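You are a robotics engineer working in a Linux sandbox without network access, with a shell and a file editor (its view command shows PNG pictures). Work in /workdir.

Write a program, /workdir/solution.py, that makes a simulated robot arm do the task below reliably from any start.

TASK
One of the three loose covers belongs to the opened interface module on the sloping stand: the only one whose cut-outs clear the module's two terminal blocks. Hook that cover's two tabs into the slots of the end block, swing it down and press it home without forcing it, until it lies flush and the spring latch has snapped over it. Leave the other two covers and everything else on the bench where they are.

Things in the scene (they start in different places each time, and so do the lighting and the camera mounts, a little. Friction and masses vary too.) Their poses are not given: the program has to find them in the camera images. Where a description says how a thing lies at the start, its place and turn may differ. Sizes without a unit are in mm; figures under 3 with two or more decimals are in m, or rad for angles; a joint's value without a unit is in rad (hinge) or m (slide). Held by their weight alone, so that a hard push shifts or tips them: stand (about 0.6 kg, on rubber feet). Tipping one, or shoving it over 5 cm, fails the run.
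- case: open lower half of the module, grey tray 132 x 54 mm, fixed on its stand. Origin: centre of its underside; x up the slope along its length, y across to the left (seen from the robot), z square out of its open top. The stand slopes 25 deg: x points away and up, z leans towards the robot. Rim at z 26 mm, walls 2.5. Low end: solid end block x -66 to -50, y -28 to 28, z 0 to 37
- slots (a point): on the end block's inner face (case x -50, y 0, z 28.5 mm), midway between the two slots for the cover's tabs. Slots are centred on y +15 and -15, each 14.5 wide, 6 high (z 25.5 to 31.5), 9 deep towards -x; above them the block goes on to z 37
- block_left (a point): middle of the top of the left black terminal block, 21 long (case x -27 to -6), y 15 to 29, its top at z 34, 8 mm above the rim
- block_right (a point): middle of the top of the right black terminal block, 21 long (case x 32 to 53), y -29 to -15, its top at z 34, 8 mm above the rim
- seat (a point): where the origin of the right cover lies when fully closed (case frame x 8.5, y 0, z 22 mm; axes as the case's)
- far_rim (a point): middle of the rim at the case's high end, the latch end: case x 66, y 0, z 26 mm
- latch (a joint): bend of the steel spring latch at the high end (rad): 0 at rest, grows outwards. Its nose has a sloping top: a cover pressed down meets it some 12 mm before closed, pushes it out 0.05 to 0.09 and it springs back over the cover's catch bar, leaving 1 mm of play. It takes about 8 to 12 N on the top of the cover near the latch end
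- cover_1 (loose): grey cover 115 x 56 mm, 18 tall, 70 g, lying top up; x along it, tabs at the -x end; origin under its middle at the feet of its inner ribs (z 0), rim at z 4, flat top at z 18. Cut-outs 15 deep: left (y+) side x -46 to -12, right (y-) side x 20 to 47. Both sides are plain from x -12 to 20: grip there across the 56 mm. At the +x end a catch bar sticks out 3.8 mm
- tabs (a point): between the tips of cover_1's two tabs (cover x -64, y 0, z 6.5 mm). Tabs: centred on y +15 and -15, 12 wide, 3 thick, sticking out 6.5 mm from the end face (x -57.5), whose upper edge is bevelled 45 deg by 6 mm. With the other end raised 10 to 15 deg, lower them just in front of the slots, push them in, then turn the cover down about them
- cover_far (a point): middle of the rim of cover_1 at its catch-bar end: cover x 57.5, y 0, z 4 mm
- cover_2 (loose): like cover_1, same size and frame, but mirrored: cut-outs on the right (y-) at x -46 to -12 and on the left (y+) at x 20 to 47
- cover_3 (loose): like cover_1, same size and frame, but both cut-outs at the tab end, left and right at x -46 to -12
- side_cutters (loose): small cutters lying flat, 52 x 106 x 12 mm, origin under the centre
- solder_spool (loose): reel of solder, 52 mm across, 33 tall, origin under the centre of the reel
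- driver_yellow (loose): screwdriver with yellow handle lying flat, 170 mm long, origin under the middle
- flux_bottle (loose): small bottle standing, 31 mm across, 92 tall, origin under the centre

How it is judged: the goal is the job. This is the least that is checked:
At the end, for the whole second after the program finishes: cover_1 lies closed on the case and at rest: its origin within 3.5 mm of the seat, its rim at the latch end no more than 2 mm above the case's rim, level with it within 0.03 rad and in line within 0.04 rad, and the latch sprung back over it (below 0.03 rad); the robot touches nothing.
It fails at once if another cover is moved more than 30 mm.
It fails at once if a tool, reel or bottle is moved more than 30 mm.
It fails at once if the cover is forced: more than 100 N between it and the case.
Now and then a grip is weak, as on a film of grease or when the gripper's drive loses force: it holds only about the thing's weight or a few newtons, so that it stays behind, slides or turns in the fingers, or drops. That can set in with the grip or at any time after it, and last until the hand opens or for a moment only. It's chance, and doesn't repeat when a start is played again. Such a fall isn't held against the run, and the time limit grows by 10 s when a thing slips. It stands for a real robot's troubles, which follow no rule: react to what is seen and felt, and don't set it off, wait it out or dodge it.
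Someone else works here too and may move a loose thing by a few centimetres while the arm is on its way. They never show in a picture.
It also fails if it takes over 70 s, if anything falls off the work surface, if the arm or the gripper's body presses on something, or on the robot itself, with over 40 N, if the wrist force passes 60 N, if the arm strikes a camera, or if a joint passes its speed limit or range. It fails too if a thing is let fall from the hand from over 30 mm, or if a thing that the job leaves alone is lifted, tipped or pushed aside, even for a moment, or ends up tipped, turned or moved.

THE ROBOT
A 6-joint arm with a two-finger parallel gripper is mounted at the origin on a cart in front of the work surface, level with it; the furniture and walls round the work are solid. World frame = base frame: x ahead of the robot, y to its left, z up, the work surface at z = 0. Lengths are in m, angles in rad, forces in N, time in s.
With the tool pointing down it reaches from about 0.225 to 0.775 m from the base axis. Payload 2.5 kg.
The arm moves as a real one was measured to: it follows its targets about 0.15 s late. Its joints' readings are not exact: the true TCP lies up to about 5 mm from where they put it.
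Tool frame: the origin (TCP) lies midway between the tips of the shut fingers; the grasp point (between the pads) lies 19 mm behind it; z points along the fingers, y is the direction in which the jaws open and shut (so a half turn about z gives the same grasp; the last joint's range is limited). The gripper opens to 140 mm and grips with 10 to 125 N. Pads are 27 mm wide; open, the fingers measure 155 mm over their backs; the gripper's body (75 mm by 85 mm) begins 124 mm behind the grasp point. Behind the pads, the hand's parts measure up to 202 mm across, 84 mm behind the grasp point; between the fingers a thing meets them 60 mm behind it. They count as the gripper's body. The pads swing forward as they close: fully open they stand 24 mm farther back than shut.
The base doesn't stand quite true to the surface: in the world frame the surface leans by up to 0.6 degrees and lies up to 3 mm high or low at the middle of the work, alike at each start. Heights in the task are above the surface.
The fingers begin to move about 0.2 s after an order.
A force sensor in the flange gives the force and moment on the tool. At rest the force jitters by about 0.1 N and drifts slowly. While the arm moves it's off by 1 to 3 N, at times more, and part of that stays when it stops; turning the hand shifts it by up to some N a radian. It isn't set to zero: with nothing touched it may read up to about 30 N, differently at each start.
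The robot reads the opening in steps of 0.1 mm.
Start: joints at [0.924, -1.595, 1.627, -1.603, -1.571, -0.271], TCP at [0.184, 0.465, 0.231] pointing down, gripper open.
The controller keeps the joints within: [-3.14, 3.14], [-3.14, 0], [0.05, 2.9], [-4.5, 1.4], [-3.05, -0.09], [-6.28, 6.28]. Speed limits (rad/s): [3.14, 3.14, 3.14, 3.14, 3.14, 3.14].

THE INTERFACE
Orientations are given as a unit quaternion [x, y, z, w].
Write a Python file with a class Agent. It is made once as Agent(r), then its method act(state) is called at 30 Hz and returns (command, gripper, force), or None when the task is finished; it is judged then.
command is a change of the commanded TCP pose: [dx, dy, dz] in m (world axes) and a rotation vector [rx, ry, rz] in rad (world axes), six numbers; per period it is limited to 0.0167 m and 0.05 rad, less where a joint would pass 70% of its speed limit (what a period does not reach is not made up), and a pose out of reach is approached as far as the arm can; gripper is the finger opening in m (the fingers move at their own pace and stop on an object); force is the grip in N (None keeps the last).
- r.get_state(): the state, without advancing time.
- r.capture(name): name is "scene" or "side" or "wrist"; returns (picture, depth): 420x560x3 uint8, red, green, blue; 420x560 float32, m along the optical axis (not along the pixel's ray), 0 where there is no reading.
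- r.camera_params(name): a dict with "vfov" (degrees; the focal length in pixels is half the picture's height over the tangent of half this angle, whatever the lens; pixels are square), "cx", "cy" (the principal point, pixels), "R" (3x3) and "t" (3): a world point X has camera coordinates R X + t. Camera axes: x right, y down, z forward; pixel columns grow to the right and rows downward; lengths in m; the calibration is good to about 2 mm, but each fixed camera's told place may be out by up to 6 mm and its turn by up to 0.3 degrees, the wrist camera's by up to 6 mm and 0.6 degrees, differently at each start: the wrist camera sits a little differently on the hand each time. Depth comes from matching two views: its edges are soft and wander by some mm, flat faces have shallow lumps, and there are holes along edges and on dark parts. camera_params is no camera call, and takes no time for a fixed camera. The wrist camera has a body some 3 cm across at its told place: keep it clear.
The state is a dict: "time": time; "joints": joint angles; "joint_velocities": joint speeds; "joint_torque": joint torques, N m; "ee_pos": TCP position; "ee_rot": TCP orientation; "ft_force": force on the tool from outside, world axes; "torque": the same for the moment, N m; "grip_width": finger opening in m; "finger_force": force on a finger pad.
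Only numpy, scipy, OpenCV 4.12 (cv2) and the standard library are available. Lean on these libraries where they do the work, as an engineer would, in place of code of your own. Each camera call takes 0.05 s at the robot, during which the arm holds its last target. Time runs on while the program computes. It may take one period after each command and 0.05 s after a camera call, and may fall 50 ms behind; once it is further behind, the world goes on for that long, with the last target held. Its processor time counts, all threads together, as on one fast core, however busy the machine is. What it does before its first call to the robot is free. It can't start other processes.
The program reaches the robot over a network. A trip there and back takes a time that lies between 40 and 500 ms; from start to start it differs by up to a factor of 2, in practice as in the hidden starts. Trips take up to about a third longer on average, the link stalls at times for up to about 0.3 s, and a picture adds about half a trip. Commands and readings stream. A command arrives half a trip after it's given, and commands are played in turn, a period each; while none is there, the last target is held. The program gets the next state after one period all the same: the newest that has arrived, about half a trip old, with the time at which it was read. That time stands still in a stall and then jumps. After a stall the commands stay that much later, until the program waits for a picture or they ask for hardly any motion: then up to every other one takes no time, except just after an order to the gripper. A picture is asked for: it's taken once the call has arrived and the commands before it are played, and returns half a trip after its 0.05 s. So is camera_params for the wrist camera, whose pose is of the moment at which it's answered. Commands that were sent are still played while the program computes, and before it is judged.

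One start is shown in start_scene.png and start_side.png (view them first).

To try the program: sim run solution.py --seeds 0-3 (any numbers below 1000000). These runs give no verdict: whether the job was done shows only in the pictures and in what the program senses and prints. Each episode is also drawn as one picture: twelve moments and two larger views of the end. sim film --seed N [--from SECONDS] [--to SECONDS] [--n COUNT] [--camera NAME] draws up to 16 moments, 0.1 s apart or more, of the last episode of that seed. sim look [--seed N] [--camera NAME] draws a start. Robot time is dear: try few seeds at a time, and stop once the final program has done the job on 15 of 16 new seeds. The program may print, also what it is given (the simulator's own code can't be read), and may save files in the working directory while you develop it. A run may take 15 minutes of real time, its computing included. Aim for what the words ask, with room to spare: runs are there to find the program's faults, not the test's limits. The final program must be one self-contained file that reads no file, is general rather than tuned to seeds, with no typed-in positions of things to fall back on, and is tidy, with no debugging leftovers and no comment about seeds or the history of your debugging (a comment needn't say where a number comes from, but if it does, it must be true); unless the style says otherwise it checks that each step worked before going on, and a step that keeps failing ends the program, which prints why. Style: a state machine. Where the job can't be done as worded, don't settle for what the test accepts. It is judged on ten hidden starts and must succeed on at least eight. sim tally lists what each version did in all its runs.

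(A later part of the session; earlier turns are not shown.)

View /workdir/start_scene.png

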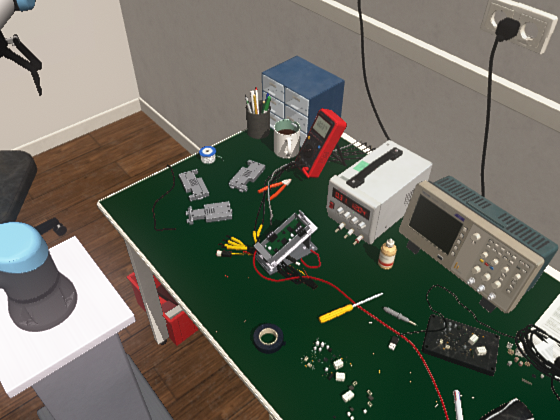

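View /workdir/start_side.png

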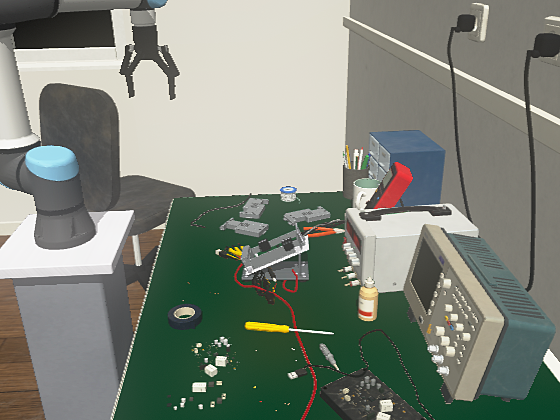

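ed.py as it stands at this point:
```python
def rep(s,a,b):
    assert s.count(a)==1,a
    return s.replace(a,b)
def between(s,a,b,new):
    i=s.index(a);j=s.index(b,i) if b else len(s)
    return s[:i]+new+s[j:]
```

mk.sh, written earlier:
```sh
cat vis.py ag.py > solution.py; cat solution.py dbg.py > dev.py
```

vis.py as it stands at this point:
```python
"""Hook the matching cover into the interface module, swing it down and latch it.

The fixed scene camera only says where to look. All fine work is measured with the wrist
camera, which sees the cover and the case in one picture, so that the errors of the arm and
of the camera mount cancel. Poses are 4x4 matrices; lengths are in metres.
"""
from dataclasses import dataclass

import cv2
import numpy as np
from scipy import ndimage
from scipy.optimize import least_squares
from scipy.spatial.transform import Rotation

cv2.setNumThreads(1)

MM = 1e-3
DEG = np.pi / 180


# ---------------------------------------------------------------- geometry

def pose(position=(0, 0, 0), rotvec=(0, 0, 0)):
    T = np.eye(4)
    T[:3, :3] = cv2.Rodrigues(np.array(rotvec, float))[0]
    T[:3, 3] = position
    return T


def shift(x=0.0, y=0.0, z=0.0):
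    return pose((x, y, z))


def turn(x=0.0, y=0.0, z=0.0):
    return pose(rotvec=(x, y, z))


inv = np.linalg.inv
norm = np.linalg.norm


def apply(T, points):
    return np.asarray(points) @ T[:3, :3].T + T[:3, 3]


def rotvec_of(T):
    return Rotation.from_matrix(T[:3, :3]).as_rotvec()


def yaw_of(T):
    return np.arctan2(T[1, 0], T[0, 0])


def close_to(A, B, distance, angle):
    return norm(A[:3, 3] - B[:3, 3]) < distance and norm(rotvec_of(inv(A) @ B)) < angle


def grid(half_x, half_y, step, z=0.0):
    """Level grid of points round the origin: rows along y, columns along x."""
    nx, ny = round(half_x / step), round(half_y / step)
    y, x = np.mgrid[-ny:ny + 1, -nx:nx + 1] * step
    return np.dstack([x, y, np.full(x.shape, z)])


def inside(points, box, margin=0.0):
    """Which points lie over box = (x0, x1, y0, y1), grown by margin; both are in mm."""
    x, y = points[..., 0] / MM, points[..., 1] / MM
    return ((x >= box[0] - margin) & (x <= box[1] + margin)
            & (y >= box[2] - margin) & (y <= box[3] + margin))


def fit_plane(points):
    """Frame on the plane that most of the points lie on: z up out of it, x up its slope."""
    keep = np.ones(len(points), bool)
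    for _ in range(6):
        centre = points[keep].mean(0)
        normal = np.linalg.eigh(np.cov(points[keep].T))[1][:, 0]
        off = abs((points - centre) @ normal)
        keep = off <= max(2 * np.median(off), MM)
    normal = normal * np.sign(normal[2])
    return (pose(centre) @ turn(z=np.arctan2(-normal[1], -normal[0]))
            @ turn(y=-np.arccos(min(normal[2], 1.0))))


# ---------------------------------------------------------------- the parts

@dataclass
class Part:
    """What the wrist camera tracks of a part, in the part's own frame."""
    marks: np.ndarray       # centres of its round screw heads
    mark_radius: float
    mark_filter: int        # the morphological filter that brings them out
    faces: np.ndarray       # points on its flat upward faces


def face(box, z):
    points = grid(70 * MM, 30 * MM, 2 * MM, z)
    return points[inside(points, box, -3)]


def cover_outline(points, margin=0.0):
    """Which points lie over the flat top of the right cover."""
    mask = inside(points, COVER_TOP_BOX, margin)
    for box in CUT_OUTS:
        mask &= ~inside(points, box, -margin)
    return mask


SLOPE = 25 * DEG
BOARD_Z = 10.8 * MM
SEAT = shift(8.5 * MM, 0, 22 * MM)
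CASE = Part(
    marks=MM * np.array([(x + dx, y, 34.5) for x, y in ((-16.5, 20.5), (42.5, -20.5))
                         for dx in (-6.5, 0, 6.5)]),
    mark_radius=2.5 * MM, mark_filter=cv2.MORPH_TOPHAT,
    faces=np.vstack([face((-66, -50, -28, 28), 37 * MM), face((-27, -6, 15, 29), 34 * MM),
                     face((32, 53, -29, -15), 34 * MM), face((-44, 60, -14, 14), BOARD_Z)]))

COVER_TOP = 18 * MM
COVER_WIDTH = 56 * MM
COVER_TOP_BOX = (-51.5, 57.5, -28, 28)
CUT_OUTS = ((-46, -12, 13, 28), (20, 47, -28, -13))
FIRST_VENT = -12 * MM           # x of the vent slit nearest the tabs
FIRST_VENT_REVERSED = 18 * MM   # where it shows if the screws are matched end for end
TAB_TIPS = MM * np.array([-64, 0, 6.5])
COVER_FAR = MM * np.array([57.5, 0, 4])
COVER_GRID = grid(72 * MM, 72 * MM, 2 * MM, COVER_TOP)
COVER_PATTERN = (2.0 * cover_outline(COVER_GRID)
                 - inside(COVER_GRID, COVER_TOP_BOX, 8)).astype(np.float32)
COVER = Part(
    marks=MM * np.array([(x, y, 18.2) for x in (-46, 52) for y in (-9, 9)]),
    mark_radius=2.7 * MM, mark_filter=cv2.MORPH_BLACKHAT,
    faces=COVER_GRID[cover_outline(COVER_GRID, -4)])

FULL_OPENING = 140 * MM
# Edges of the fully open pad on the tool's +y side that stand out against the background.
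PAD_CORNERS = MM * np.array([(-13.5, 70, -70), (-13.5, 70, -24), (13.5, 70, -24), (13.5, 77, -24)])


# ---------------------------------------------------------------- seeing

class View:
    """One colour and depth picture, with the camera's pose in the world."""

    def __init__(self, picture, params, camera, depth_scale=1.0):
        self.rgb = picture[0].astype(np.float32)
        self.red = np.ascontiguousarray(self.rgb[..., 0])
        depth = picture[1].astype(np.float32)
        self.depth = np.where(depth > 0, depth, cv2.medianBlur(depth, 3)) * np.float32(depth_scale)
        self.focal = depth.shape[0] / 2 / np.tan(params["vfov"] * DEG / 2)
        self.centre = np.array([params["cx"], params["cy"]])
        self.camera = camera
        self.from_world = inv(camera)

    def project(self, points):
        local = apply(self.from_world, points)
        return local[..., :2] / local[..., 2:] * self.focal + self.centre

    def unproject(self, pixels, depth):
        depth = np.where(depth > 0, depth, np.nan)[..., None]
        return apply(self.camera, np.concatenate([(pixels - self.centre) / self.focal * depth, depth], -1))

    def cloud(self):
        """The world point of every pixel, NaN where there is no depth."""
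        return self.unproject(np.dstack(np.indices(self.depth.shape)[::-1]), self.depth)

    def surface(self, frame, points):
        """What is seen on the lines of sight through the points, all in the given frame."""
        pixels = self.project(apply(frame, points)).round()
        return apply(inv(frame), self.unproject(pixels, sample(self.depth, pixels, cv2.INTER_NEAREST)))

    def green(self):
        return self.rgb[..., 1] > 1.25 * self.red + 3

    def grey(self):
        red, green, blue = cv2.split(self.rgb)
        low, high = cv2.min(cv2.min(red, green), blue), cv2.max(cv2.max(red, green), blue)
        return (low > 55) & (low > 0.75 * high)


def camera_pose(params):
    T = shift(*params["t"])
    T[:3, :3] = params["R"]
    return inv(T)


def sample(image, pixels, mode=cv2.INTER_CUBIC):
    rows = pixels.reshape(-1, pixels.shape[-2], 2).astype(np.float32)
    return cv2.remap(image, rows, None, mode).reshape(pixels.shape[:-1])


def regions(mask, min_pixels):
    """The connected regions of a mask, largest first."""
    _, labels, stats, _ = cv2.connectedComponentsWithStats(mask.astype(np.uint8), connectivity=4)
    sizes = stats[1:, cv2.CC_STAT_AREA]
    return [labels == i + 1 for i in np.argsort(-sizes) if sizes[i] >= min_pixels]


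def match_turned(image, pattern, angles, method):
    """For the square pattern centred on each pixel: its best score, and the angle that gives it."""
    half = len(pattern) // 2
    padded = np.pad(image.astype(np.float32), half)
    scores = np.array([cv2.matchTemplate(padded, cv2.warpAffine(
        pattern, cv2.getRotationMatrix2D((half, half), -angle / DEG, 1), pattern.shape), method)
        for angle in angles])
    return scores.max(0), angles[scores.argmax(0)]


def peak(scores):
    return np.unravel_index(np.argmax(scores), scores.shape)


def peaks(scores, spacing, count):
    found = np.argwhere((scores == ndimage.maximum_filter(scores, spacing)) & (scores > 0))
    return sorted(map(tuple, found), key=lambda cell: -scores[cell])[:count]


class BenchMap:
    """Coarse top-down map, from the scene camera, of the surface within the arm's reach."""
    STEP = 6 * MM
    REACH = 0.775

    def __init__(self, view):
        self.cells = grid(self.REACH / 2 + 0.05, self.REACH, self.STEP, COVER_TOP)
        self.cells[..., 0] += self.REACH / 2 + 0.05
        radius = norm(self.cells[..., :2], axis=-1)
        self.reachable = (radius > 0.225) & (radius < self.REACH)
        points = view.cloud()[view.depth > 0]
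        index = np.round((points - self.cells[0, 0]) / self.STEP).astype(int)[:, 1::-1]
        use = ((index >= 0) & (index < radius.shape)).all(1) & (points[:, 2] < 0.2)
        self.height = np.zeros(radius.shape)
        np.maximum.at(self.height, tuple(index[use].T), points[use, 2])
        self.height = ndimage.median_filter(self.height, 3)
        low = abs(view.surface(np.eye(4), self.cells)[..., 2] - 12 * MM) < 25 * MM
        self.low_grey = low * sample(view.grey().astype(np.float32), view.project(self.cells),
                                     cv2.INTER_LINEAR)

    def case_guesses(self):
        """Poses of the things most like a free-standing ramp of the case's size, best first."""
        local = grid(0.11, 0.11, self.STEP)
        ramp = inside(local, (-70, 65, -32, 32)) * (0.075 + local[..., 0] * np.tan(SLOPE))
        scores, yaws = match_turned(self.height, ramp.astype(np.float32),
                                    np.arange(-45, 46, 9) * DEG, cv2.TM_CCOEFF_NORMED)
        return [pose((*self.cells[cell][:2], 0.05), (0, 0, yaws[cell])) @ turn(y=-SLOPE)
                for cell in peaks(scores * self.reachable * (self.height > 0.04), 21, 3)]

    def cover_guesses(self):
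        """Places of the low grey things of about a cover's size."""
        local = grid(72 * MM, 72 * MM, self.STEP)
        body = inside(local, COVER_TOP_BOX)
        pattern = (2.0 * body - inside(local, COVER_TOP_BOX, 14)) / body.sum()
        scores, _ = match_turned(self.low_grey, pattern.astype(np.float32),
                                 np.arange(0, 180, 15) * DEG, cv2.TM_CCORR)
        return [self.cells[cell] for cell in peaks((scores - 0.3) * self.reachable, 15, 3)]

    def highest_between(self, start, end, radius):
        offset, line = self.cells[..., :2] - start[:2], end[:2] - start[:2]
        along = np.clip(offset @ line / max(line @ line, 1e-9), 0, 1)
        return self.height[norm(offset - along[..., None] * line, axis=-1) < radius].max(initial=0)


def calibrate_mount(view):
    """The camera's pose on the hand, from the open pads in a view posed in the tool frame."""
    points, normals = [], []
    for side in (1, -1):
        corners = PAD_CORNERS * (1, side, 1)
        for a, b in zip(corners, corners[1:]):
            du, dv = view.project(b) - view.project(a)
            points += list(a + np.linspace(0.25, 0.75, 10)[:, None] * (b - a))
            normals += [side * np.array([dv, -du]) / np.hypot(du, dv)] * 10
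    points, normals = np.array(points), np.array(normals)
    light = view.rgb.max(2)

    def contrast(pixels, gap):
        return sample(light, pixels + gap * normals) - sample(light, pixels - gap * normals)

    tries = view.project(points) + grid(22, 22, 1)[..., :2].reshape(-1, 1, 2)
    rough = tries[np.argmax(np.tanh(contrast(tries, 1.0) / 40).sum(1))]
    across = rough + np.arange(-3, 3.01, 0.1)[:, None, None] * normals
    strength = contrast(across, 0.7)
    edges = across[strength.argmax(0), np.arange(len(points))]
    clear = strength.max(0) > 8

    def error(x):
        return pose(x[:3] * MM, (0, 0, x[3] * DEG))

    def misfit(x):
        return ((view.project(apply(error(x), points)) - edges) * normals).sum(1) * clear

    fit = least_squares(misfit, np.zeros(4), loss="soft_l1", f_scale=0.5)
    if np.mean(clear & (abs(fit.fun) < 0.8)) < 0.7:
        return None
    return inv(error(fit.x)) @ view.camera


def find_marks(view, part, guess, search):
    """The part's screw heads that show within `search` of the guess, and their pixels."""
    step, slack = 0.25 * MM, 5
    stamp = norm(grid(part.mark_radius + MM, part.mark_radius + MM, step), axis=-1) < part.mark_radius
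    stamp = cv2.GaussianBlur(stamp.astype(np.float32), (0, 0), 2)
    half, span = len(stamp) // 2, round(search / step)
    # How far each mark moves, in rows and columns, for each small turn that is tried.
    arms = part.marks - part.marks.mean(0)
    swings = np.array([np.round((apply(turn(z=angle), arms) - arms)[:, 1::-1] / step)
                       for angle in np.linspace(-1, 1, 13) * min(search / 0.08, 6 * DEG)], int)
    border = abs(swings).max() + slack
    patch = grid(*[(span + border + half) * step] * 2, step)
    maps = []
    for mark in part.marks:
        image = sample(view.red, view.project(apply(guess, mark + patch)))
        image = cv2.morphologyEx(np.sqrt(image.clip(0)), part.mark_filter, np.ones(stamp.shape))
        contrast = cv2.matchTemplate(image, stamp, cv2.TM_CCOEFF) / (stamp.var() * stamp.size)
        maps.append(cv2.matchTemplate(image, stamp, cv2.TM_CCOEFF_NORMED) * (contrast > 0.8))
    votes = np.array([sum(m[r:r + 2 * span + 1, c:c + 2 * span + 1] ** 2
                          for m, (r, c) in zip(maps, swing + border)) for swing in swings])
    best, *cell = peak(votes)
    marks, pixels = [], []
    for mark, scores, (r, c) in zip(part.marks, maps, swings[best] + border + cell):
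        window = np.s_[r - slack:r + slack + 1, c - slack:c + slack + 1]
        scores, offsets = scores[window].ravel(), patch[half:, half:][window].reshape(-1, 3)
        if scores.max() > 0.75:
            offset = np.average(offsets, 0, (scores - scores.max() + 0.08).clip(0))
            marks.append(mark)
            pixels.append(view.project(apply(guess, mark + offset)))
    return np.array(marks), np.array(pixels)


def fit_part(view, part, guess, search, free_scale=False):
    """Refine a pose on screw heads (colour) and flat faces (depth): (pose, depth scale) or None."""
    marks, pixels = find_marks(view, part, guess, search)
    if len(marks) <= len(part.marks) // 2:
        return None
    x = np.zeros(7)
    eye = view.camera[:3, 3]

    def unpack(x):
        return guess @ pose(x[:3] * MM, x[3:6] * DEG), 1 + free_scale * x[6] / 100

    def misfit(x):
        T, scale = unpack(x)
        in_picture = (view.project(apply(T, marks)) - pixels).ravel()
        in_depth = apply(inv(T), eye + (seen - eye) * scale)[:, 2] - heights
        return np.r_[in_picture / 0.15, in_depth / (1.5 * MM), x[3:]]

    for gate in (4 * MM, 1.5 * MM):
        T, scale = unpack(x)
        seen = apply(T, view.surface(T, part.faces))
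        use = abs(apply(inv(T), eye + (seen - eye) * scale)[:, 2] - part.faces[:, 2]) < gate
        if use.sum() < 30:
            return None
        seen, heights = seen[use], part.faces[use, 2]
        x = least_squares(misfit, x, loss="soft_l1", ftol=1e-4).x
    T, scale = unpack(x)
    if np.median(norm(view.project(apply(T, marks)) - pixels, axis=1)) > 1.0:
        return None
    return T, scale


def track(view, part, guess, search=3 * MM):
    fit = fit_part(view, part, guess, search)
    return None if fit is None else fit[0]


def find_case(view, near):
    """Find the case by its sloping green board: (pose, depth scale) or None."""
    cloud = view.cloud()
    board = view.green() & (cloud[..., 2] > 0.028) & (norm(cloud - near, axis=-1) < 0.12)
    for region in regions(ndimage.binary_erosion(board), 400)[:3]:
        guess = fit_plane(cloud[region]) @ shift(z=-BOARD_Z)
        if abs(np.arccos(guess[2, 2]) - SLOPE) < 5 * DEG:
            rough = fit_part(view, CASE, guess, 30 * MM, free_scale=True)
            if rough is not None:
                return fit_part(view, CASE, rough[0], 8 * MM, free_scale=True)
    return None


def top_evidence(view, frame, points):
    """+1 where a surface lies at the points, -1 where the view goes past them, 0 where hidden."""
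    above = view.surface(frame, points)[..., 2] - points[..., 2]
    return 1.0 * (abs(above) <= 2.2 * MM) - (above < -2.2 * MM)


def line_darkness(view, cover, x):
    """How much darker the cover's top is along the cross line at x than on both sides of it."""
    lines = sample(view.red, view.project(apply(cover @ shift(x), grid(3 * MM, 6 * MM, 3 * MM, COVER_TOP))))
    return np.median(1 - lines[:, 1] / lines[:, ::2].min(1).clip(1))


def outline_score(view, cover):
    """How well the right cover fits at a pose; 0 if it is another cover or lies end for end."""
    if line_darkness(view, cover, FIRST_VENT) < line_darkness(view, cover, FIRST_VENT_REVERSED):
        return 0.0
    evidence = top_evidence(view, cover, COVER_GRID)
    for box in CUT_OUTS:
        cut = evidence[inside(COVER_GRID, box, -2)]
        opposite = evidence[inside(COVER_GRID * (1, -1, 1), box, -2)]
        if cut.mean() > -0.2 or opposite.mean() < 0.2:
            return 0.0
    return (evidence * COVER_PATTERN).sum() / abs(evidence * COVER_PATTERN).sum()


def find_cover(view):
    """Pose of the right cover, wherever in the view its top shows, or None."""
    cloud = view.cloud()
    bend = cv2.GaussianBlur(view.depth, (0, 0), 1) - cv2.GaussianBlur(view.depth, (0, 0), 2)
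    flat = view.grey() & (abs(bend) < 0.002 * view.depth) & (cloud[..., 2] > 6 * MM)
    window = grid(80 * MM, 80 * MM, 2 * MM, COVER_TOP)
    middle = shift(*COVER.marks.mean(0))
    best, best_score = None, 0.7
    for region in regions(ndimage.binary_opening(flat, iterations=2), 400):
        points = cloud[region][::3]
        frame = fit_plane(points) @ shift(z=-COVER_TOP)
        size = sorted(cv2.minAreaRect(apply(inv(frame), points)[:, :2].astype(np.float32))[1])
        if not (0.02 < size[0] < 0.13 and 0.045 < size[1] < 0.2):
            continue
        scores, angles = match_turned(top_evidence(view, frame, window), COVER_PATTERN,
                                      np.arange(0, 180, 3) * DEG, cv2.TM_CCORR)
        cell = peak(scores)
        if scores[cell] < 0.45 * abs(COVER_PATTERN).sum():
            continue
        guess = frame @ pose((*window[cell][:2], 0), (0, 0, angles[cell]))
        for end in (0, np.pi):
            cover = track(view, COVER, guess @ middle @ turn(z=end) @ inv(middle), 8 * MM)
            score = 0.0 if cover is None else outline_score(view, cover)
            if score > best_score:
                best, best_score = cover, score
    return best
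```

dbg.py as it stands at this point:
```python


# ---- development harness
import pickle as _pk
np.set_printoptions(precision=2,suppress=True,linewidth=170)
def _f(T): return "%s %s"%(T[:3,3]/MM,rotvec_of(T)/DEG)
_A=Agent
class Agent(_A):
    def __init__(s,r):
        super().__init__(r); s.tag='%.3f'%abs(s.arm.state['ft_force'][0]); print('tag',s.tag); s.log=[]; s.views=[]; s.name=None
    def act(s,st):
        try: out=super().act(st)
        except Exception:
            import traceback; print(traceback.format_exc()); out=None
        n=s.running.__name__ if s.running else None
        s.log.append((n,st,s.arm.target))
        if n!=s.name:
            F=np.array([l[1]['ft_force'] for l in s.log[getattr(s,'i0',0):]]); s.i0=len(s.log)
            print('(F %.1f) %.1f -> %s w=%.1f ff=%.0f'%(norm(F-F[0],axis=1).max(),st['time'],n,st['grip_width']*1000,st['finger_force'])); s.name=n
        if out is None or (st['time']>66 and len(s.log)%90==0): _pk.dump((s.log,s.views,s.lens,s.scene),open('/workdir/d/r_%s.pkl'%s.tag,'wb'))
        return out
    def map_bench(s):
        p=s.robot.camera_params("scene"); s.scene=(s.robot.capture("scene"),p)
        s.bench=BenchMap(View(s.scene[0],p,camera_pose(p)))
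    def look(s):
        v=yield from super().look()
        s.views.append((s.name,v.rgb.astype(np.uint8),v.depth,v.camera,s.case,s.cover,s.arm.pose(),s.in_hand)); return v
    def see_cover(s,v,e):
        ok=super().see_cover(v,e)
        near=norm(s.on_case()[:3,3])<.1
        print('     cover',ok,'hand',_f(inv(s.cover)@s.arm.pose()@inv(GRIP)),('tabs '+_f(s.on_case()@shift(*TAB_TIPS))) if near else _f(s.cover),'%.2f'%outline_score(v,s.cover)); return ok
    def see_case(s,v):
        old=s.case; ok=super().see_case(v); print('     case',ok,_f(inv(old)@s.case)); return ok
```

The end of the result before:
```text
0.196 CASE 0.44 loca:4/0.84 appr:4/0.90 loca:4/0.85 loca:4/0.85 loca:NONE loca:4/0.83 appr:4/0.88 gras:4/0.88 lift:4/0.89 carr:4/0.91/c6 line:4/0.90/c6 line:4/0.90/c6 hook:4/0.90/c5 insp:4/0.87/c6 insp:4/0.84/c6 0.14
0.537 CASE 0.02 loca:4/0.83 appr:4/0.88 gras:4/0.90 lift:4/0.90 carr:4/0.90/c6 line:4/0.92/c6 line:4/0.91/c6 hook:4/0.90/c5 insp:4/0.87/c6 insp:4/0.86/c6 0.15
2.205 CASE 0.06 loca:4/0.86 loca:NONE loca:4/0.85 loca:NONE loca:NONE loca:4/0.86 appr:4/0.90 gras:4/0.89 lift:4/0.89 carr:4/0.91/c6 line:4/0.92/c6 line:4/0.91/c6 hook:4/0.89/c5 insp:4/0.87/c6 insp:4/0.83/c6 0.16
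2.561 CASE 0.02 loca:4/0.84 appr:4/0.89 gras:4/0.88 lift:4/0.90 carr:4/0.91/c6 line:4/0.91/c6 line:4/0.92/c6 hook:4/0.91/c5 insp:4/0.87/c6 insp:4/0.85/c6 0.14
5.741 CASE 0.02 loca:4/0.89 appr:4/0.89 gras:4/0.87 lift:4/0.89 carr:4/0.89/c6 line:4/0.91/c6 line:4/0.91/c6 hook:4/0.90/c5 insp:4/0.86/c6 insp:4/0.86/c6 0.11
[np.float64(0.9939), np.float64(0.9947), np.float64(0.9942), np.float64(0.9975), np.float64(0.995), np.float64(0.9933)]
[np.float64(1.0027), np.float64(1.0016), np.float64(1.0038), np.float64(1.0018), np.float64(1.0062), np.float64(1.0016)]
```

```bash
cd /workdir; sh mk.sh; sim run dev.py --seeds 5-10 > o1.txt; grep -E "^seed|peaks|tag|again|giving|Closed|Error|False|fail" o1.txt
```

```text
seed 5: ran (40.51 s, 0.33 s of it while the program computed)
  peaks (forces smoothed over 0.04 s; joint_speed as a share of its limit): {'wrist_N': 21.1, 'joint_speed': 0.42}
    tag 0.828
    1.5 s: the pads do not show in the wrist camera: trying again
    3.0 s: the pads do not show in the wrist camera: trying again
    4.4 s: the pads do not show in the wrist camera: trying again
    Closed: the cover's rim is -0.2 mm above the case's.
seed 6: stopped at 5.75 s: the program stopped with an error, or used up its computing time (5.75 s)
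  peaks (forces smoothed over 0.04 s; joint_speed as a share of its limit): {'wrist_N': 0.04, 'joint_speed': 0.29}
        if out is None or (st['time']>66 and len(s.log)%90==0): _pk.dump((s.log,s.views,s.lens,s.scene),open('/workdir/d/r_%s.pkl'%s.tag,'wb'))
    AttributeError: 'Agent' object has no attribute 'scene'
    tag 2.138
    1.5 s: the pads do not show in the wrist camera: trying again
    2.9 s: the pads do not show in the wrist camera: trying again
    4.3 s: the pads do not show in the wrist camera: trying again
    5.7 s: the pads do not show in the wrist camera: giving up
seed 7: ran (27.87 s, 0.41 s of it while the program computed)
  peaks (forces smoothed over 0.04 s; joint_speed as a share of its limit): {'wrist_N': 21.84, 'joint_speed': 0.42}
    tag 1.307
    Closed: the cover's rim is -0.4 mm above the case's.
seed 8: ran (31.31 s, 0.53 s of it while the program computed)
  peaks (forces smoothed over 0.04 s; joint_speed as a share of its limit): {'wrist_N': 22.62, 'joint_speed': 0.47}; upsets: ['cover_1 was moved 16 mm at 7.8 s']
    tag 0.202
    Closed: the cover's rim is -0.3 mm above the case's.
seed 9: ran (31.22 s, 0.49 s of it while the program computed)
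  peaks (forces smoothed over 0.04 s; joint_speed as a share of its limit): {'wrist_N': 22.2, 'joint_speed': 0.51}; upsets: ['cover_1 was moved 22 mm at 7.8 s']
    tag 2.290
    Closed: the cover's rim is -0.5 mm above the case's.
seed 10: ran (33.05 s, 0.28 s of it while the program computed)
  peaks (forces smoothed over 0.04 s; joint_speed as a share of its limit): {'wrist_N': 21.55, 'joint_speed': 0.52}
    tag 1.724
    Closed: the cover's rim is -0.4 mm above the case's.
seed 5 drawn, picture: /workdir/pics/film_17_5.png
seed 6 drawn, picture: /workdir/pics/film_17_6.png
seed 7 drawn, picture: /workdir/pics/film_17_7.png
seed 8 drawn, picture: /workdir/pics/film_17_8.png
seed 9 drawn, picture: /workdir/pics/film_17_9.png
seed 10 drawn, picture: /workdir/pics/film_17_10.png
```

```bash
cd /workdir; cat > probe.py <<'E'
import pickle
class Agent:
    def __init__(s,r): s.r=r
    def act(s,st):
        pickle.dump({'st':st,'wrist':(s.r.capture('wrist'),s.r.camera_params('wrist'))},open('/workdir/d/s_%.3f.pkl'%abs(st['ft_force'][0]),'wb'))
E
sim run probe.py --seeds 5-6 >/dev/null; cat > t5.py <<'E'
from vis import *
import pickle,glob,vis
np.set_printoptions(precision=1,suppress=True,linewidth=200)
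ls=vis.least_squares
def l(*a,**k):
    r=ls(*a,**k);print(r.x,r.fun);return r
vis.least_squares=l
o=[]
for f in sorted(glob.glob('d/s_*.pkl')):
    d=pickle.load(open(f,'rb'));st=d['st'];T=pose(st['ee_pos'],Rotation.from_quat(st['ee_rot']).as_rotvec())
    v=View(*d['wrist'],inv(T)@camera_pose(d['wrist'][1]));print(calibrate_mount(v) is not None)
    im=d['wrist'][0][0][...,::-1].copy()
    for s in(1,-1):cv2.polylines(im,[v.project(PAD_CORNERS*(1,s,1)).astype(int)],False,(0,0,255))
    o.append(im)
cv2.imwrite('t.png',cv2.resize(np.hstack(o),None,fx=1.5,fy=1.5))
E
python3 t5.py
```

View /workdir/t.png

```text
[4.1 2.5 0.5 0.3] [ 1.1  1.6  1.7  1.2  1.   0.8  0.8  0.9  0.9  0.9 -0.4 -0.5 -0.9 -0.1 -0.4 -0.5 -0.8 -0.1 -0.2 -0.5  0.4  0.4  0.4  0.4  0.4  0.3  0.4  0.4  0.4  0.4  1.1  1.2  1.5  1.2  1.   1.4  1.   1.   1.2
  1.3 -0.8 -0.2 -0.4 -0.5 -0.6 -0.9 -0.1 -0.2 -0.3 -0.7  0.4  0.4  0.4  0.4  0.4  0.3  0.4  0.4  0.4  0.4]
False
[-1.3  3.3 -4.1 -0.4] [ 0.2  0.4  0.4  0.6  1.   0.4  0.6  0.4  0.3  0.4 -0.1 -0.1 -0.3 -0.5 -0.6  0.1 -0.1 -0.3 -0.6 -0.6  0.3  0.3  0.3  0.3  0.2  0.2  0.2  0.2  0.2  0.2  2.1  2.  -0.4 -2.8  1.7  1.6  1.5  1.4 -1.
 -2.7 -0.  -0.  -0.  -6.8 -0.  -0.  -0.  -0.  -0.  -0.   1.1  1.4  1.5  1.5 -0.   0.1 -0.  -0.9 -0.9 -0.9]
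False
```

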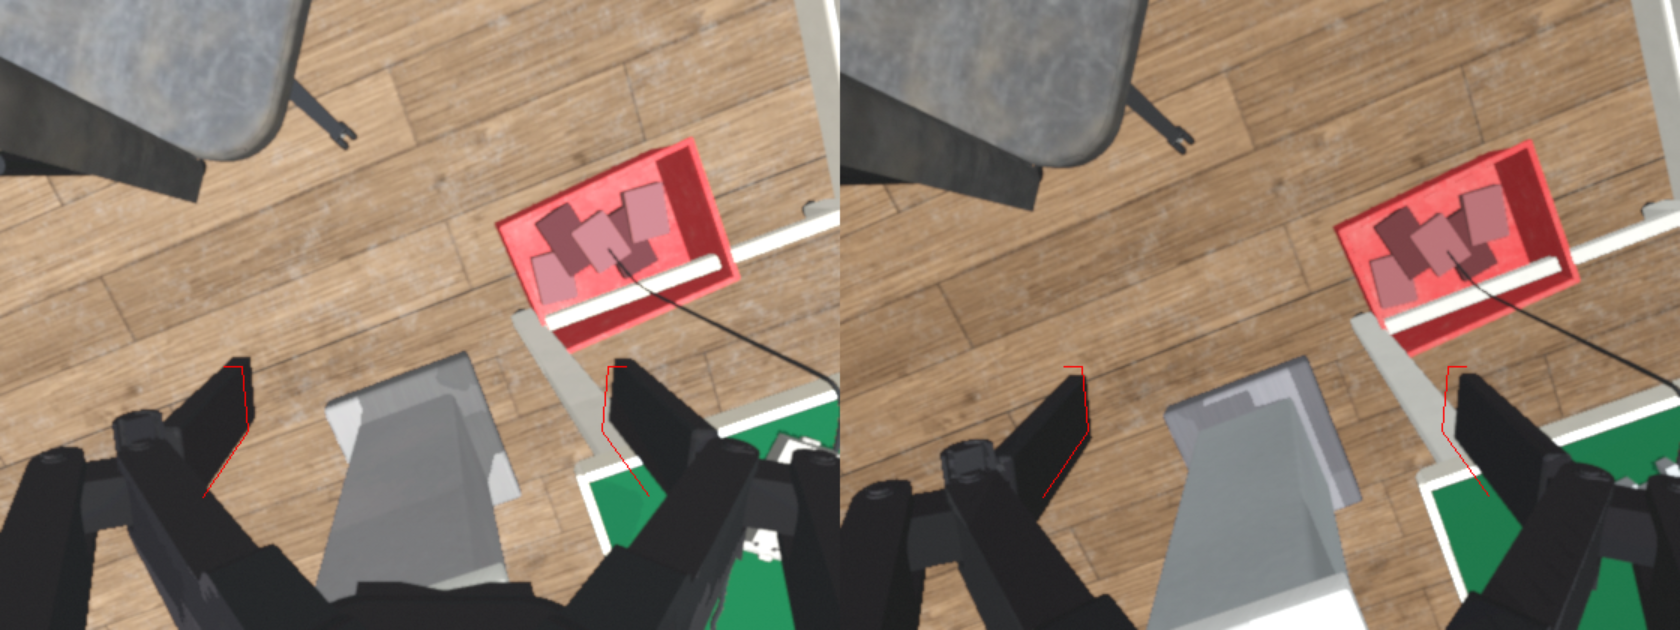

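```bash
cd /workdir; cat > t6.py <<'E'
from vis import *
import pickle,glob,os
np.set_printoptions(precision=2,suppress=True,linewidth=200)
for f in sorted(glob.glob('d/r_*.pkl'),key=os.path.getmtime):
    try: log,views,lens,_=pickle.load(open(f,'rb'))
    except: continue
    L=[l for l in log if l[0]=='press']
    if not L: continue
    w=views[-1];v=View((w[1],w[2]),lens,w[3]);c=find_cover(v)
    z=np.array([apply(inv(c),l[1]['ee_pos'])[2]-.018 for l in L])/MM;F=np.array([(l[1]['ft_force']-L[0][1]['ft_force'])@c[:3,2] for l in L])
    i=len(F)-1
    while F[i]<10:i-=1
    while F[i]>3:i-=1
    st=log[0][1];told=inv(pose(st['ee_pos'],Rotation.from_quat(st['ee_rot']).as_rotvec()))@camera_pose(lens)
    w0=views[1];P=apply(inv(w0[6]),View((w0[1],w0[2]),lens,w0[3]).cloud())/MM
    m=(P[...,2]>-70)&(P[...,2]<-40);a=abs(P[...,1])
    print(f[4:9],'contact z %.2f'%z[i+1],'latch F %.1f'%F[:i].max(),'mount',(inv(w[6])@w[3]@inv(told))[:3,3]/MM,'inner y',[round(np.median(P[m&(abs(P[...,0]-3)<5)&(abs(P[...,1]*s-70)<6)][:,1]),1) for s in(1,-1)],'front x %.1f'%np.median(P[m&(a>72)&(a<75)&(P[...,0]>8)&(P[...,0]<20)][:,0]))
E
python3 t6.py
```

```text
2.561 contact z 2.54 latch F 4.3 mount [ 3.28 -2.23  3.39] inner y [np.float64(70.3), np.float64(-69.8)] front x 12.6
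0.537 contact z 3.06 latch F 5.7 mount [2.6  3.18 2.7 ] inner y [np.float64(70.0), np.float64(-70.2)] front x 12.9
5.741 contact z 2.73 latch F 6.1 mount [-1.2  -1.02 -2.74] inner y [np.float64(70.3), np.float64(-70.3)] front x 12.4
0.196 contact z 2.65 latch F 5.1 mount [ 4.42 -2.21  1.02] inner y [np.float64(69.6), np.float64(-70.5)] front x 12.7
2.205 contact z 1.11 latch F 5.9 mount [ 0.72 -0.31  2.76] inner y [np.float64(70.5), np.float64(-69.4)] front x 13.8
1.307 contact z 2.93 latch F 5.6 mount [0.59 0.39 3.36] inner y [np.float64(69.7), np.float64(-70.6)] front x 13.3
0.202 contact z 2.97 latch F 5.6 mount [1.57 0.62 3.15] inner y [np.float64(69.7), np.float64(-70.7)] front x 12.6
2.290 contact z 2.54 latch F 5.4 mount [-0.3  -3.55  3.3 ] inner y [np.float64(69.6), np.float64(-70.2)] front x 12.7
0.828 contact z 2.86 latch F 5.2 mount [-4.12 -2.49 -0.64] inner y [np.float64(69.9), np.float64(-70.2)] front x 12.7
1.724 contact z 2.82 latch F 5.1 mount [ 3.4   3.12 -1.08] inner y [np.float64(70.1), np.float64(-70.1)] front x 12.7
```

```bash
cd /workdir; python3 - <<'E'
from ed import *
s=open('vis.py').read()
s=between(s,"# Edges of the fully","\n\n\n# ----","""# Outline of the fully open pad on the tool's +y side, as it shows against the background.
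PAD_CORNERS = MM * np.array([(-11.2, 70, -70), (-11.2, 70, -26.7), (14, 70, -26.7), (14, 77, -26.7)])""")
s=rep(s,'''    rough = tries[np.argmax(np.tanh(contrast(tries, 1.0) / 40).sum(1))]
''','''    per_pad = np.tanh(contrast(tries, 1.0) / 40).reshape(len(tries), 2, -1).sum(2)
    each = np.arange(len(points))
    rough = tries[per_pad.argmax(0).repeat(len(points) // 2), each]
''')
s=rep(s,"strength.argmax(0), np.arange(len(points))]","strength.argmax(0), each]")
s=rep(s,"abs(fit.fun) < 0.8)) < 0.7","abs(fit.fun) < 1.2)) < 0.7")
s=rep(s,"grid(22, 22, 1)","grid(24, 24, 1)")
open('vis.py','w').write(s)
s=open('dbg.py').read()
s=rep(s,"s.name=None","s.name=None; s.scene=None")
open('dbg.py','w').write(s)
E
cat > t5.py <<'E'
from vis import *
import pickle,glob,vis
np.set_printoptions(precision=1,suppress=True,linewidth=200)
ls=vis.least_squares;R=[]
def l(*a,**k):
    r=ls(*a,**k);R.append(r);return r
vis.least_squares=l
def told(st,c): return inv(pose(st['ee_pos'],Rotation.from_quat(st['ee_rot']).as_rotvec()))@camera_pose(c)
for f in sorted(glob.glob('d/s_*.pkl')+glob.glob('p_*.pkl')):
    d=pickle.load(open(f,'rb'))
    print(calibrate_mount(View(*d['wrist'],told(d['st'],d['wrist'][1]))) is not None,R[-1].x,R[-1].fun.reshape(6,10).mean(1),abs(R[-1].fun).max().round(1))
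for f in sorted(glob.glob('d/r_*.pkl')):
    try: log,views,lens,_=pickle.load(open(f,'rb'))
    except: continue
    for w in views[:2]:print(calibrate_mount(View(w[1:3],lens,told(log[0][1],lens))) is not None,R[-1].x,abs(R[-1].fun).max().round(1),end='  ')
    print()
E
python3 t5.py; rm d/r_2.138.pkl; sh mk.sh; (sim run dev.py --seeds 6; sim run dev.py --seeds 11-15) > o1.txt; grep -E "^seed.*:.*s\)|^seed.*ran|peaks|tag|again|giving|Closed|Error|False|fail" o1.txt; python3 t6.py | tail -6
```

```text
True [3.  2.5 4.1 0.3] [-0.2  0.1 -0.1 -0.2  0.1 -0.1] 0.5
True [-1.5  2.7 -2.3 -0.2] [-0.5  0.3 -0.2 -0.5  0.4 -0.3] 0.8
True [-5.6  2.2  2.7  0.4] [-0.4  0.3 -0.2 -0.1  0.  -0. ] 0.9
True [-1.1  0.9 -0.7  0. ] [-0.1  0.  -0.  -0.4  0.4 -0.3] 0.8
True [-4.5  2.3  0.4 -0.4] [-0.3  0.2 -0.2 -0.4  0.3 -0.2] 0.7
True [-5.7  2.1  3.6  0.6] 2.8  True [-5.6  2.2  3.2  0.5] 0.8  
True [-3.  -0.7  1.2  0.5] 3.5  True [-2.9 -0.7  1.1  0.5] 2.8  
True [-4.  -3.1  1.4 -0.1] 3.3  True [-3.8 -3.2  1.2 -0.2] 0.7  
True [3.  2.5 4.6 0.4] 0.8  True [3.1 2.5 4.7 0.5] 2.2  
True [-1.8 -0.4  0.6 -0.2] 0.5  True [-1.8 -0.3  0.6 -0.2] 0.7  
True [-4.7 -3.1  5.2 -0.2] 3.4  True [-4.7 -3.1  5.3 -0.2] 0.7  
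True [-1.1  0.8 -0.1 -0.1] 0.8  True [-1.2  0.7  0.3 -0.2] 2.3  
True [-1.   3.6  1.   0.1] 2.6  True [-1.   3.6  0.9  0.1] 0.7  
True [-4.6  2.3  0.6 -0.4] 2.9  True [-4.7  2.2  1.  -0.4] 3.2  
True [-0.2  1.1  7.2 -0.3] 2.3  True [-0.2  1.   7.  -0.4] 0.7  
seed 6: ran (36.03 s, 0.34 s of it while the program computed)
  peaks (forces smoothed over 0.04 s; joint_speed as a share of its limit): {'wrist_N': 25.05, 'joint_speed': 0.44}
    tag 2.138
    Closed: the cover's rim is -0.4 mm above the case's.
seed 11: ran (42.75 s, 0.35 s of it while the program computed)
  peaks (forces smoothed over 0.04 s; joint_speed as a share of its limit): {'wrist_N': 22.53, 'joint_speed': 0.53}
    tag 3.586
    15.7 s: the cover slipped on lifting: trying again
    Closed: the cover's rim is -0.2 mm above the case's.
seed 12: ran (33.54 s, 0.33 s of it while the program computed)
  peaks (forces smoothed over 0.04 s; joint_speed as a share of its limit): {'wrist_N': 23.23, 'joint_speed': 0.51}
    tag 2.331
    Closed: the cover's rim is -0.1 mm above the case's.
seed 13: ran (35.67 s, 0.44 s of it while the program computed)
  peaks (forces smoothed over 0.04 s; joint_speed as a share of its limit): {'wrist_N': 18.71, 'joint_speed': 0.44}; upsets: ['cover_1 was moved 32 mm at 2.5 s']
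    tag 1.520
    Closed: the cover's rim is -0.3 mm above the case's.
seed 14: ran (34.36 s, 0.33 s of it while the program computed)
  peaks (forces smoothed over 0.04 s; joint_speed as a share of its limit): {'wrist_N': 22.49, 'joint_speed': 0.54}
    tag 2.991
    Closed: the cover's rim is -0.3 mm above the case's.
seed 15: ran (34.07 s, 0.33 s of it while the program computed)
  peaks (forces smoothed over 0.04 s; joint_speed as a share of its limit): {'wrist_N': 21.71, 'joint_speed': 0.54}
    tag 0.789
    Closed: the cover's rim is -0.4 mm above the case's.
2.138 contact z -0.82 latch F 4.4 mount [ 1.47 -2.66  2.28] inner y [np.float64(70.0), np.float64(-69.9)] front x 13.9
2.331 contact z -1.11 latch F 5.4 mount [-0.54 -0.16  1.91] inner y [np.float64(70.0), np.float64(-69.8)] front x 13.9
2.991 contact z -1.32 latch F 6.3 mount [ 3.62 -2.09 -1.21] inner y [np.float64(70.1), np.float64(-70.1)] front x 13.8
1.520 contact z -1.05 latch F 5.2 mount [ 0.92 -4.48  0.43] inner y [np.float64(69.9), np.float64(-70.8)] front x 13.0
3.586 contact z -1.21 latch F 6.0 mount [ 5.98 -3.48 -3.76] inner y [np.float64(69.5), np.float64(-70.8)] front x 13.5
0.789 contact z -0.60 latch F 5.6 mount [0.9  4.78 1.93] inner y [np.float64(70.0), np.float64(-69.9)] front x 14.0
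rm: cannot remove 'd/r_2.138.pkl': No such file or directory
```

```bash
cd /workdir; sed -n '/^seed 11: /,/> carry/p' o1.txt; sed -i 's/-26\.7/-25.7/g' vis.py; sh mk.sh
cat > inj.py <<'E'

_B=Agent
class Agent(_B):
    PLAN={'2.561':('line_up',3),'0.537':('hook',2),'5.741':('carry',-1),'1.724':('carry',45)}
    def act(s,st):
        out=super().act(st)
        if out is None: return None
        n,k=s.PLAN[s.tag]
        if not hasattr(s,'t0') and s.name==n and (len(s.log)-s.i0>=k>0 or (k<0 and norm(st['ee_pos'][:2]-s.case[:2,3])<.06)):
            s.t0=st['time'];print('INJECT',s.t0)
        if hasattr(s,'t0') and st['time']<s.t0+.4: return out[0],.062,out[2]
        return out
E
cat dev.py inj.py > devi.py; (sim run devi.py --seeds 0-1;sim run devi.py --seeds 4;sim run devi.py --seeds 10) > o2.txt; awk '/^seed/{p=0;print} /peaks/{print} /INJECT/{p=1} p' o2.txt
```

```text
seed 11: ran (42.75 s, 0.35 s of it while the program computed)
  peaks (forces smoothed over 0.04 s; joint_speed as a share of its limit): {'wrist_N': 22.53, 'joint_speed': 0.53}
  printed:
    tag 3.586
    (F 0.0) 0.1 -> locate_case w=140.0 ff=0
    (F 4.8) 4.5 -> locate_cover w=140.0 ff=0
    (F 3.3) 6.9 -> approach w=140.0 ff=0
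         cover True hand [-0.8   1.45 33.83] [ 0.72 -0.28  0.02] [556.01  86.97   1.86] [ -0.23  -0.52 174.35] 0.88
    (F 4.8) 11.9 -> grasp w=65.0 ff=0
         cover True hand [-0.09 -0.23 -0.08] [-0.09 -0.06  0.02] [555.89  86.76   1.95] [ -0.32  -0.38 174.32] 0.88
    (F 29.6) 14.6 -> lift w=52.9 ff=61
         cover True hand [-0.02  0.02  3.93] [ 0.44  0.05 -0.24] [555.88  86.91  22.87] [ -0.19  -1.2  174.59] 0.90
    15.7 s: the cover slipped on lifting: trying again
    (F 8.5) 15.5 -> put_down w=52.3 ff=67
         cover True hand [-0.04  0.01  3.9 ] [ 0.4   0.01 -0.25] [555.85  86.89  22.91] [ -0.23  -1.13 174.6 ] 0.91
    (F 1.4) 17.9 -> approach w=65.0 ff=0
         cover True hand [ 0.08  0.12 35.15] [0.05 0.07 0.01] [555.93  86.91   1.81] [ -0.21  -0.46 174.31] 0.87
    (F 1.0) 18.5 -> grasp w=65.0 ff=0
         cover True hand [-0.11 -0.13 -0.1 ] [0.16 0.02 0.  ] [555.81  86.79   1.91] [ -0.19  -0.7  174.31] 0.88
    (F 30.7) 21.1 -> lift w=52.9 ff=61
         cover True hand [-0.1  -0.03  0.49] [ 0.17  0.04 -0.09] [555.71  86.77  26.25] [ -0.14  -0.72 174.4 ] 0.90
    (F 8.8) 22.0 -> carry w=52.9 ff=60
seed 0: ran (75.88 s, 4.01 s of it while the program computed)
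  peaks (forces smoothed over 0.04 s; joint_speed as a share of its limit): {'wrist_N': 10.02, 'joint_speed': 0.43}
    INJECT 26.5583
    27.9 s: the cover slipped over the case: trying again
    (F 1.5) 27.6 -> put_down w=61.9 ff=0
    (F 0.5) 28.3 -> find_dropped w=10.0 ff=55
         cover False hand [ 0.01  0.04 30.34] [0.1  0.06 0.13] tabs [-46.89  -0.03  41.06] [ -0.01 -13.02   0.01] 0.00
    (F 8.9) 30.0 -> locate_cover w=139.9 ff=0
    40.3 s: the right cover was not found lying top up: trying again
    53.3 s: the right cover was not found lying top up: trying again
    63.7 s: the right cover was not found lying top up: trying again
    74.3 s: the right cover was not found lying top up: giving up
    (F 6.4) 74.1 -> None w=140.0 ff=0
seed 1: ran (67.88 s, 0.6 s of it while the program computed)
  peaks (forces smoothed over 0.04 s; joint_speed as a share of its limit): {'wrist_N': 23.43, 'joint_speed': 0.62}
    INJECT 24.6667
         case True [-0.08 -0.    0.06] [ 0.1  -0.1  -0.06]
         cover True hand [ 4.64 -0.02  9.81] [ 0.13 -8.01 -0.05] tabs [-56.17  -0.17  28.06] [-0.39 -3.62  0.04] 0.89
    26.4 s: the tabs did not go into the slots: trying again
    (F 12.0) 26.1 -> back_out w=52.1 ff=61
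    (F 7.6) 28.1 -> put_down w=52.1 ff=61
         cover True hand [ 4.6  -0.02  9.82] [ 0.02 -7.54 -0.06] tabs [-48.26  -0.09  67.35] [-0.26 -4.07  0.05] 0.90
    (F 10.0) 35.1 -> approach w=65.0 ff=0
         cover True hand [ 0.08  0.18 35.18] [ 0.14 -0.02 -0.08] [465.83  67.02   0.03] [   0.34   -0.3  -142.44] 0.89
    (F 2.3) 36.0 -> grasp w=65.0 ff=0
         cover True hand [-0.14  0.04 -0.22] [-0.15  0.03  0.01] [465.69  66.97   0.26] [   0.36   -0.49 -142.44] 0.88
    (F 31.3) 38.9 -> lift w=53.1 ff=60
         cover True hand [-0.12 -0.   -0.16] [-0.11  0.09  0.06] [465.53  67.01  25.13] [   0.27   -0.47 -142.5 ] 0.90
    40.3 s: the cover slipped on lifting: trying again
    (F 1.9) 40.0 -> put_down w=55.3 ff=13
         cover True hand [-0.1  -0.05 -0.13] [-0.28  0.02  0.06] [465.59  66.98  25.1 ] [   0.42   -0.65 -142.5 ] 0.90
    (F 1.8) 42.7 -> approach w=65.0 ff=0
         cover True hand [-0.01 -0.07 35.15] [-0.02 -0.01  0.02] [465.97  66.69   0.06] [   0.4    -0.51 -142.53] 0.88
    (F 1.2) 43.2 -> grasp w=65.0 ff=0
         cover True hand [-0.16  0.12 -0.23] [ 0.23  0.04 -0.01] [465.77  66.69   0.29] [   0.25   -0.24 -142.52] 0.88
    (F 12.1) 46.1 -> lift w=53.1 ff=60
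         cover True hand [-0.12  0.09  0.44] [0.21 0.06 0.01] [465.59  66.81  24.56] [   0.22   -0.26 -142.55] 0.90
    (F 10.2) 47.1 -> carry w=53.0 ff=60
         cover True hand [0.01 0.06 0.39] [ 0.   -0.06 -0.04] tabs [-44.23  -0.    62.11] [  0.21 -12.87   0.07] 0.92
         case True [-3.15 -0.08  1.35] [-0.37  0.04 -0.13]
    (F 10.4) 53.2 -> line_up w=53.0 ff=60
         cover True hand [-0.01  0.06  0.37] [ 0.04 -0.05 -0.03] tabs [-46.99   0.    41.01] [ -0.04 -13.01  -0.01] 0.92
         case True [0.21 0.15 0.02] [ 0.21 -0.09 -0.14]
         cover True hand [0.04 0.08 0.42] [ 0.12 -0.1  -0.04] tabs [-48.24  -0.02  28.89] [ -0.09 -12.95  -0.  ] 0.91
         case True [ 0.02 -0.19  0.17] [-0.04 -0.01  0.05]
    (F 1.8) 55.9 -> hook w=53.0 ff=60
         case True [-0.06 -0.01 -0.02] [-0.11  0.1   0.14]
         cover True hand [0.01 0.07 0.43] [ 0.09 -0.02 -0.02] tabs [-54.65   0.13  27.84] [  0.13 -11.18  -0.17] 0.89
    (F 1.2) 57.6 -> swing w=53.0 ff=60
    (F 1.3) 59.8 -> inspect w=65.0 ff=0
         case True [-0.31  0.   -0.21] [ 0.   -0.01  0.01]
         cover True hand [ 2.04 -0.5  45.32] [ 0.54 -1.66 -0.03] tabs [-56.05   0.13  27.86] [-0.55 -4.33 -0.01] 0.89
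    (F 1.9) 60.6 -> press w=65.0 ff=0
    (F 25.5) 65.1 -> inspect w=-0.0 ff=0
         case True [ 0.95 -0.63 -0.49] [ 0.08 -0.07  0.09]
         cover True hand [-2.02  0.44 50.07] [ 0.2  -6.23 -0.21] tabs [-56.52  -0.05  28.58] [-0.29  0.29  0.11] 0.85
    Closed: the cover's rim is -0.5 mm above the case's.
    (F 3.2) 66.1 -> None w=65.0 ff=0
seed 0 drawn, picture: /workdir/pics/film_27_0.png
seed 1 drawn, picture: /workdir/pics/film_27_1.png
seed 4: stopped at 70.00 s: out of time (70.0 s, 2.45 s of it while the program computed)
  peaks (forces smoothed over 0.04 s; joint_speed as a share of its limit): {'wrist_N': 10.0, 'joint_speed': 0.48}
    INJECT 25.525
    26.6 s: the cover slipped on the way: trying again
    (F 7.6) 26.3 -> put_down w=61.9 ff=0
    (F 0.0) 26.6 -> find_dropped w=0.7 ff=0
         cover False hand [-0.12  0.03 30.41] [-0.17  0.04  0.08] tabs [-44.   0.  62.] [ -0. -13.   0.] 0.00
    (F 1.7) 28.3 -> locate_cover w=139.9 ff=0
    43.4 s: the right cover was not found lying top up: trying again
    55.9 s: the right cover was not found lying top up: trying again
    68.5 s: the right cover was not found lying top up: trying again
seed 4 drawn, picture: /workdir/pics/film_28_4.png
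seed 10: ran (43.04 s, 0.5 s of it while the program computed)
  peaks (forces smoothed over 0.04 s; joint_speed as a share of its limit): {'wrist_N': 22.21, 'joint_speed': 0.52}
    INJECT 16.7083
    18.1 s: the cover slipped on the way: trying again
    (F 4.0) 17.8 -> put_down w=2.3 ff=0
    (F 0.0) 18.1 -> find_dropped w=0.0 ff=0
         cover True hand [ 5.1   2.21 84.13] [-0.55 -0.09 16.07] [ 505.42 -194.05    1.32] [  0.59   0.07 -31.05] 0.88
    (F 1.9) 19.7 -> approach w=139.9 ff=0
         cover True hand [-0.14  0.2  34.91] [0.21 0.22 0.01] [ 505.48 -194.47    1.41] [  0.32  -0.09 -31.05] 0.89
    (F 2.3) 21.2 -> grasp w=65.0 ff=0
         cover True hand [-0.08  0.18 -0.18] [ 0.32 -0.03 -0.03] [ 505.46 -194.67    1.59] [  0.01   0.03 -31.02] 0.88
    (F 6.7) 24.0 -> lift w=53.0 ff=61
         cover True hand [-0.05  0.04  0.45] [ 0.16 -0.01  0.02] [ 505.39 -194.62   25.9 ] [  0.17  -0.03 -31.07] 0.90
    (F 8.0) 25.0 -> carry w=53.0 ff=60
         cover True hand [-0.03 -0.03  0.35] [-0.   -0.01  0.03] tabs [-44.12   0.09  62.05] [  0.17 -12.99   0.  ] 0.92
         case True [ 0.2  -0.    0.13] [-0.16  0.1   0.19]
    (F 2.9) 28.6 -> line_up w=53.0 ff=60
         cover True hand [-0.04  0.06  0.38] [0.27 0.05 0.02] tabs [-46.98  -0.07  40.91] [ -0.28 -13.06  -0.02] 0.93
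         case True [0.18 0.19 0.09] [ 0.25 -0.15 -0.18]
         cover True hand [-0.02  0.06  0.4 ] [0.24 0.04 0.02] tabs [-48.22   0.    28.89] [  0.04 -12.99   0.01] 0.91
         case True [ 0.02 -0.15  0.1 ] [-0.08  0.09  0.05]
    (F 1.7) 31.1 -> hook w=53.0 ff=60
         case True [-0.04 -0.31  0.02] [-0.33 -0.15  0.  ]
         cover True hand [ 0.   -0.02  0.41] [ 0.   -0.08  0.03] tabs [-54.62   0.2   28.25] [  0.56 -10.73  -0.02] 0.92
    (F 1.4) 32.8 -> swing w=53.0 ff=60
    (F 1.0) 35.0 -> inspect w=65.0 ff=0
         case True [-0.19  0.3  -0.18] [0.41 0.12 0.  ]
         cover True hand [ 1.76 -0.33 45.39] [ 0.1  -1.76 -0.01] tabs [-56.01   0.14  27.77] [-0.51 -4.36  0.02] 0.88
    (F 2.4) 35.8 -> press w=65.0 ff=0
    (F 23.3) 40.4 -> inspect w=-0.0 ff=0
         case True [ 0.   -0.01 -0.15] [-0.09  0.05  0.03]
         cover True hand [-1.13 -0.15 49.67] [ 0.15 -6.15  0.05] tabs [-56.45   0.1   28.44] [-0.06  0.1  -0.09] 0.84
    Closed: the cover's rim is -0.3 mm above the case's.
    (F 3.0) 41.3 -> None w=65.0 ff=0
seed 10 drawn, picture: /workdir/pics/film_29_10.png
```

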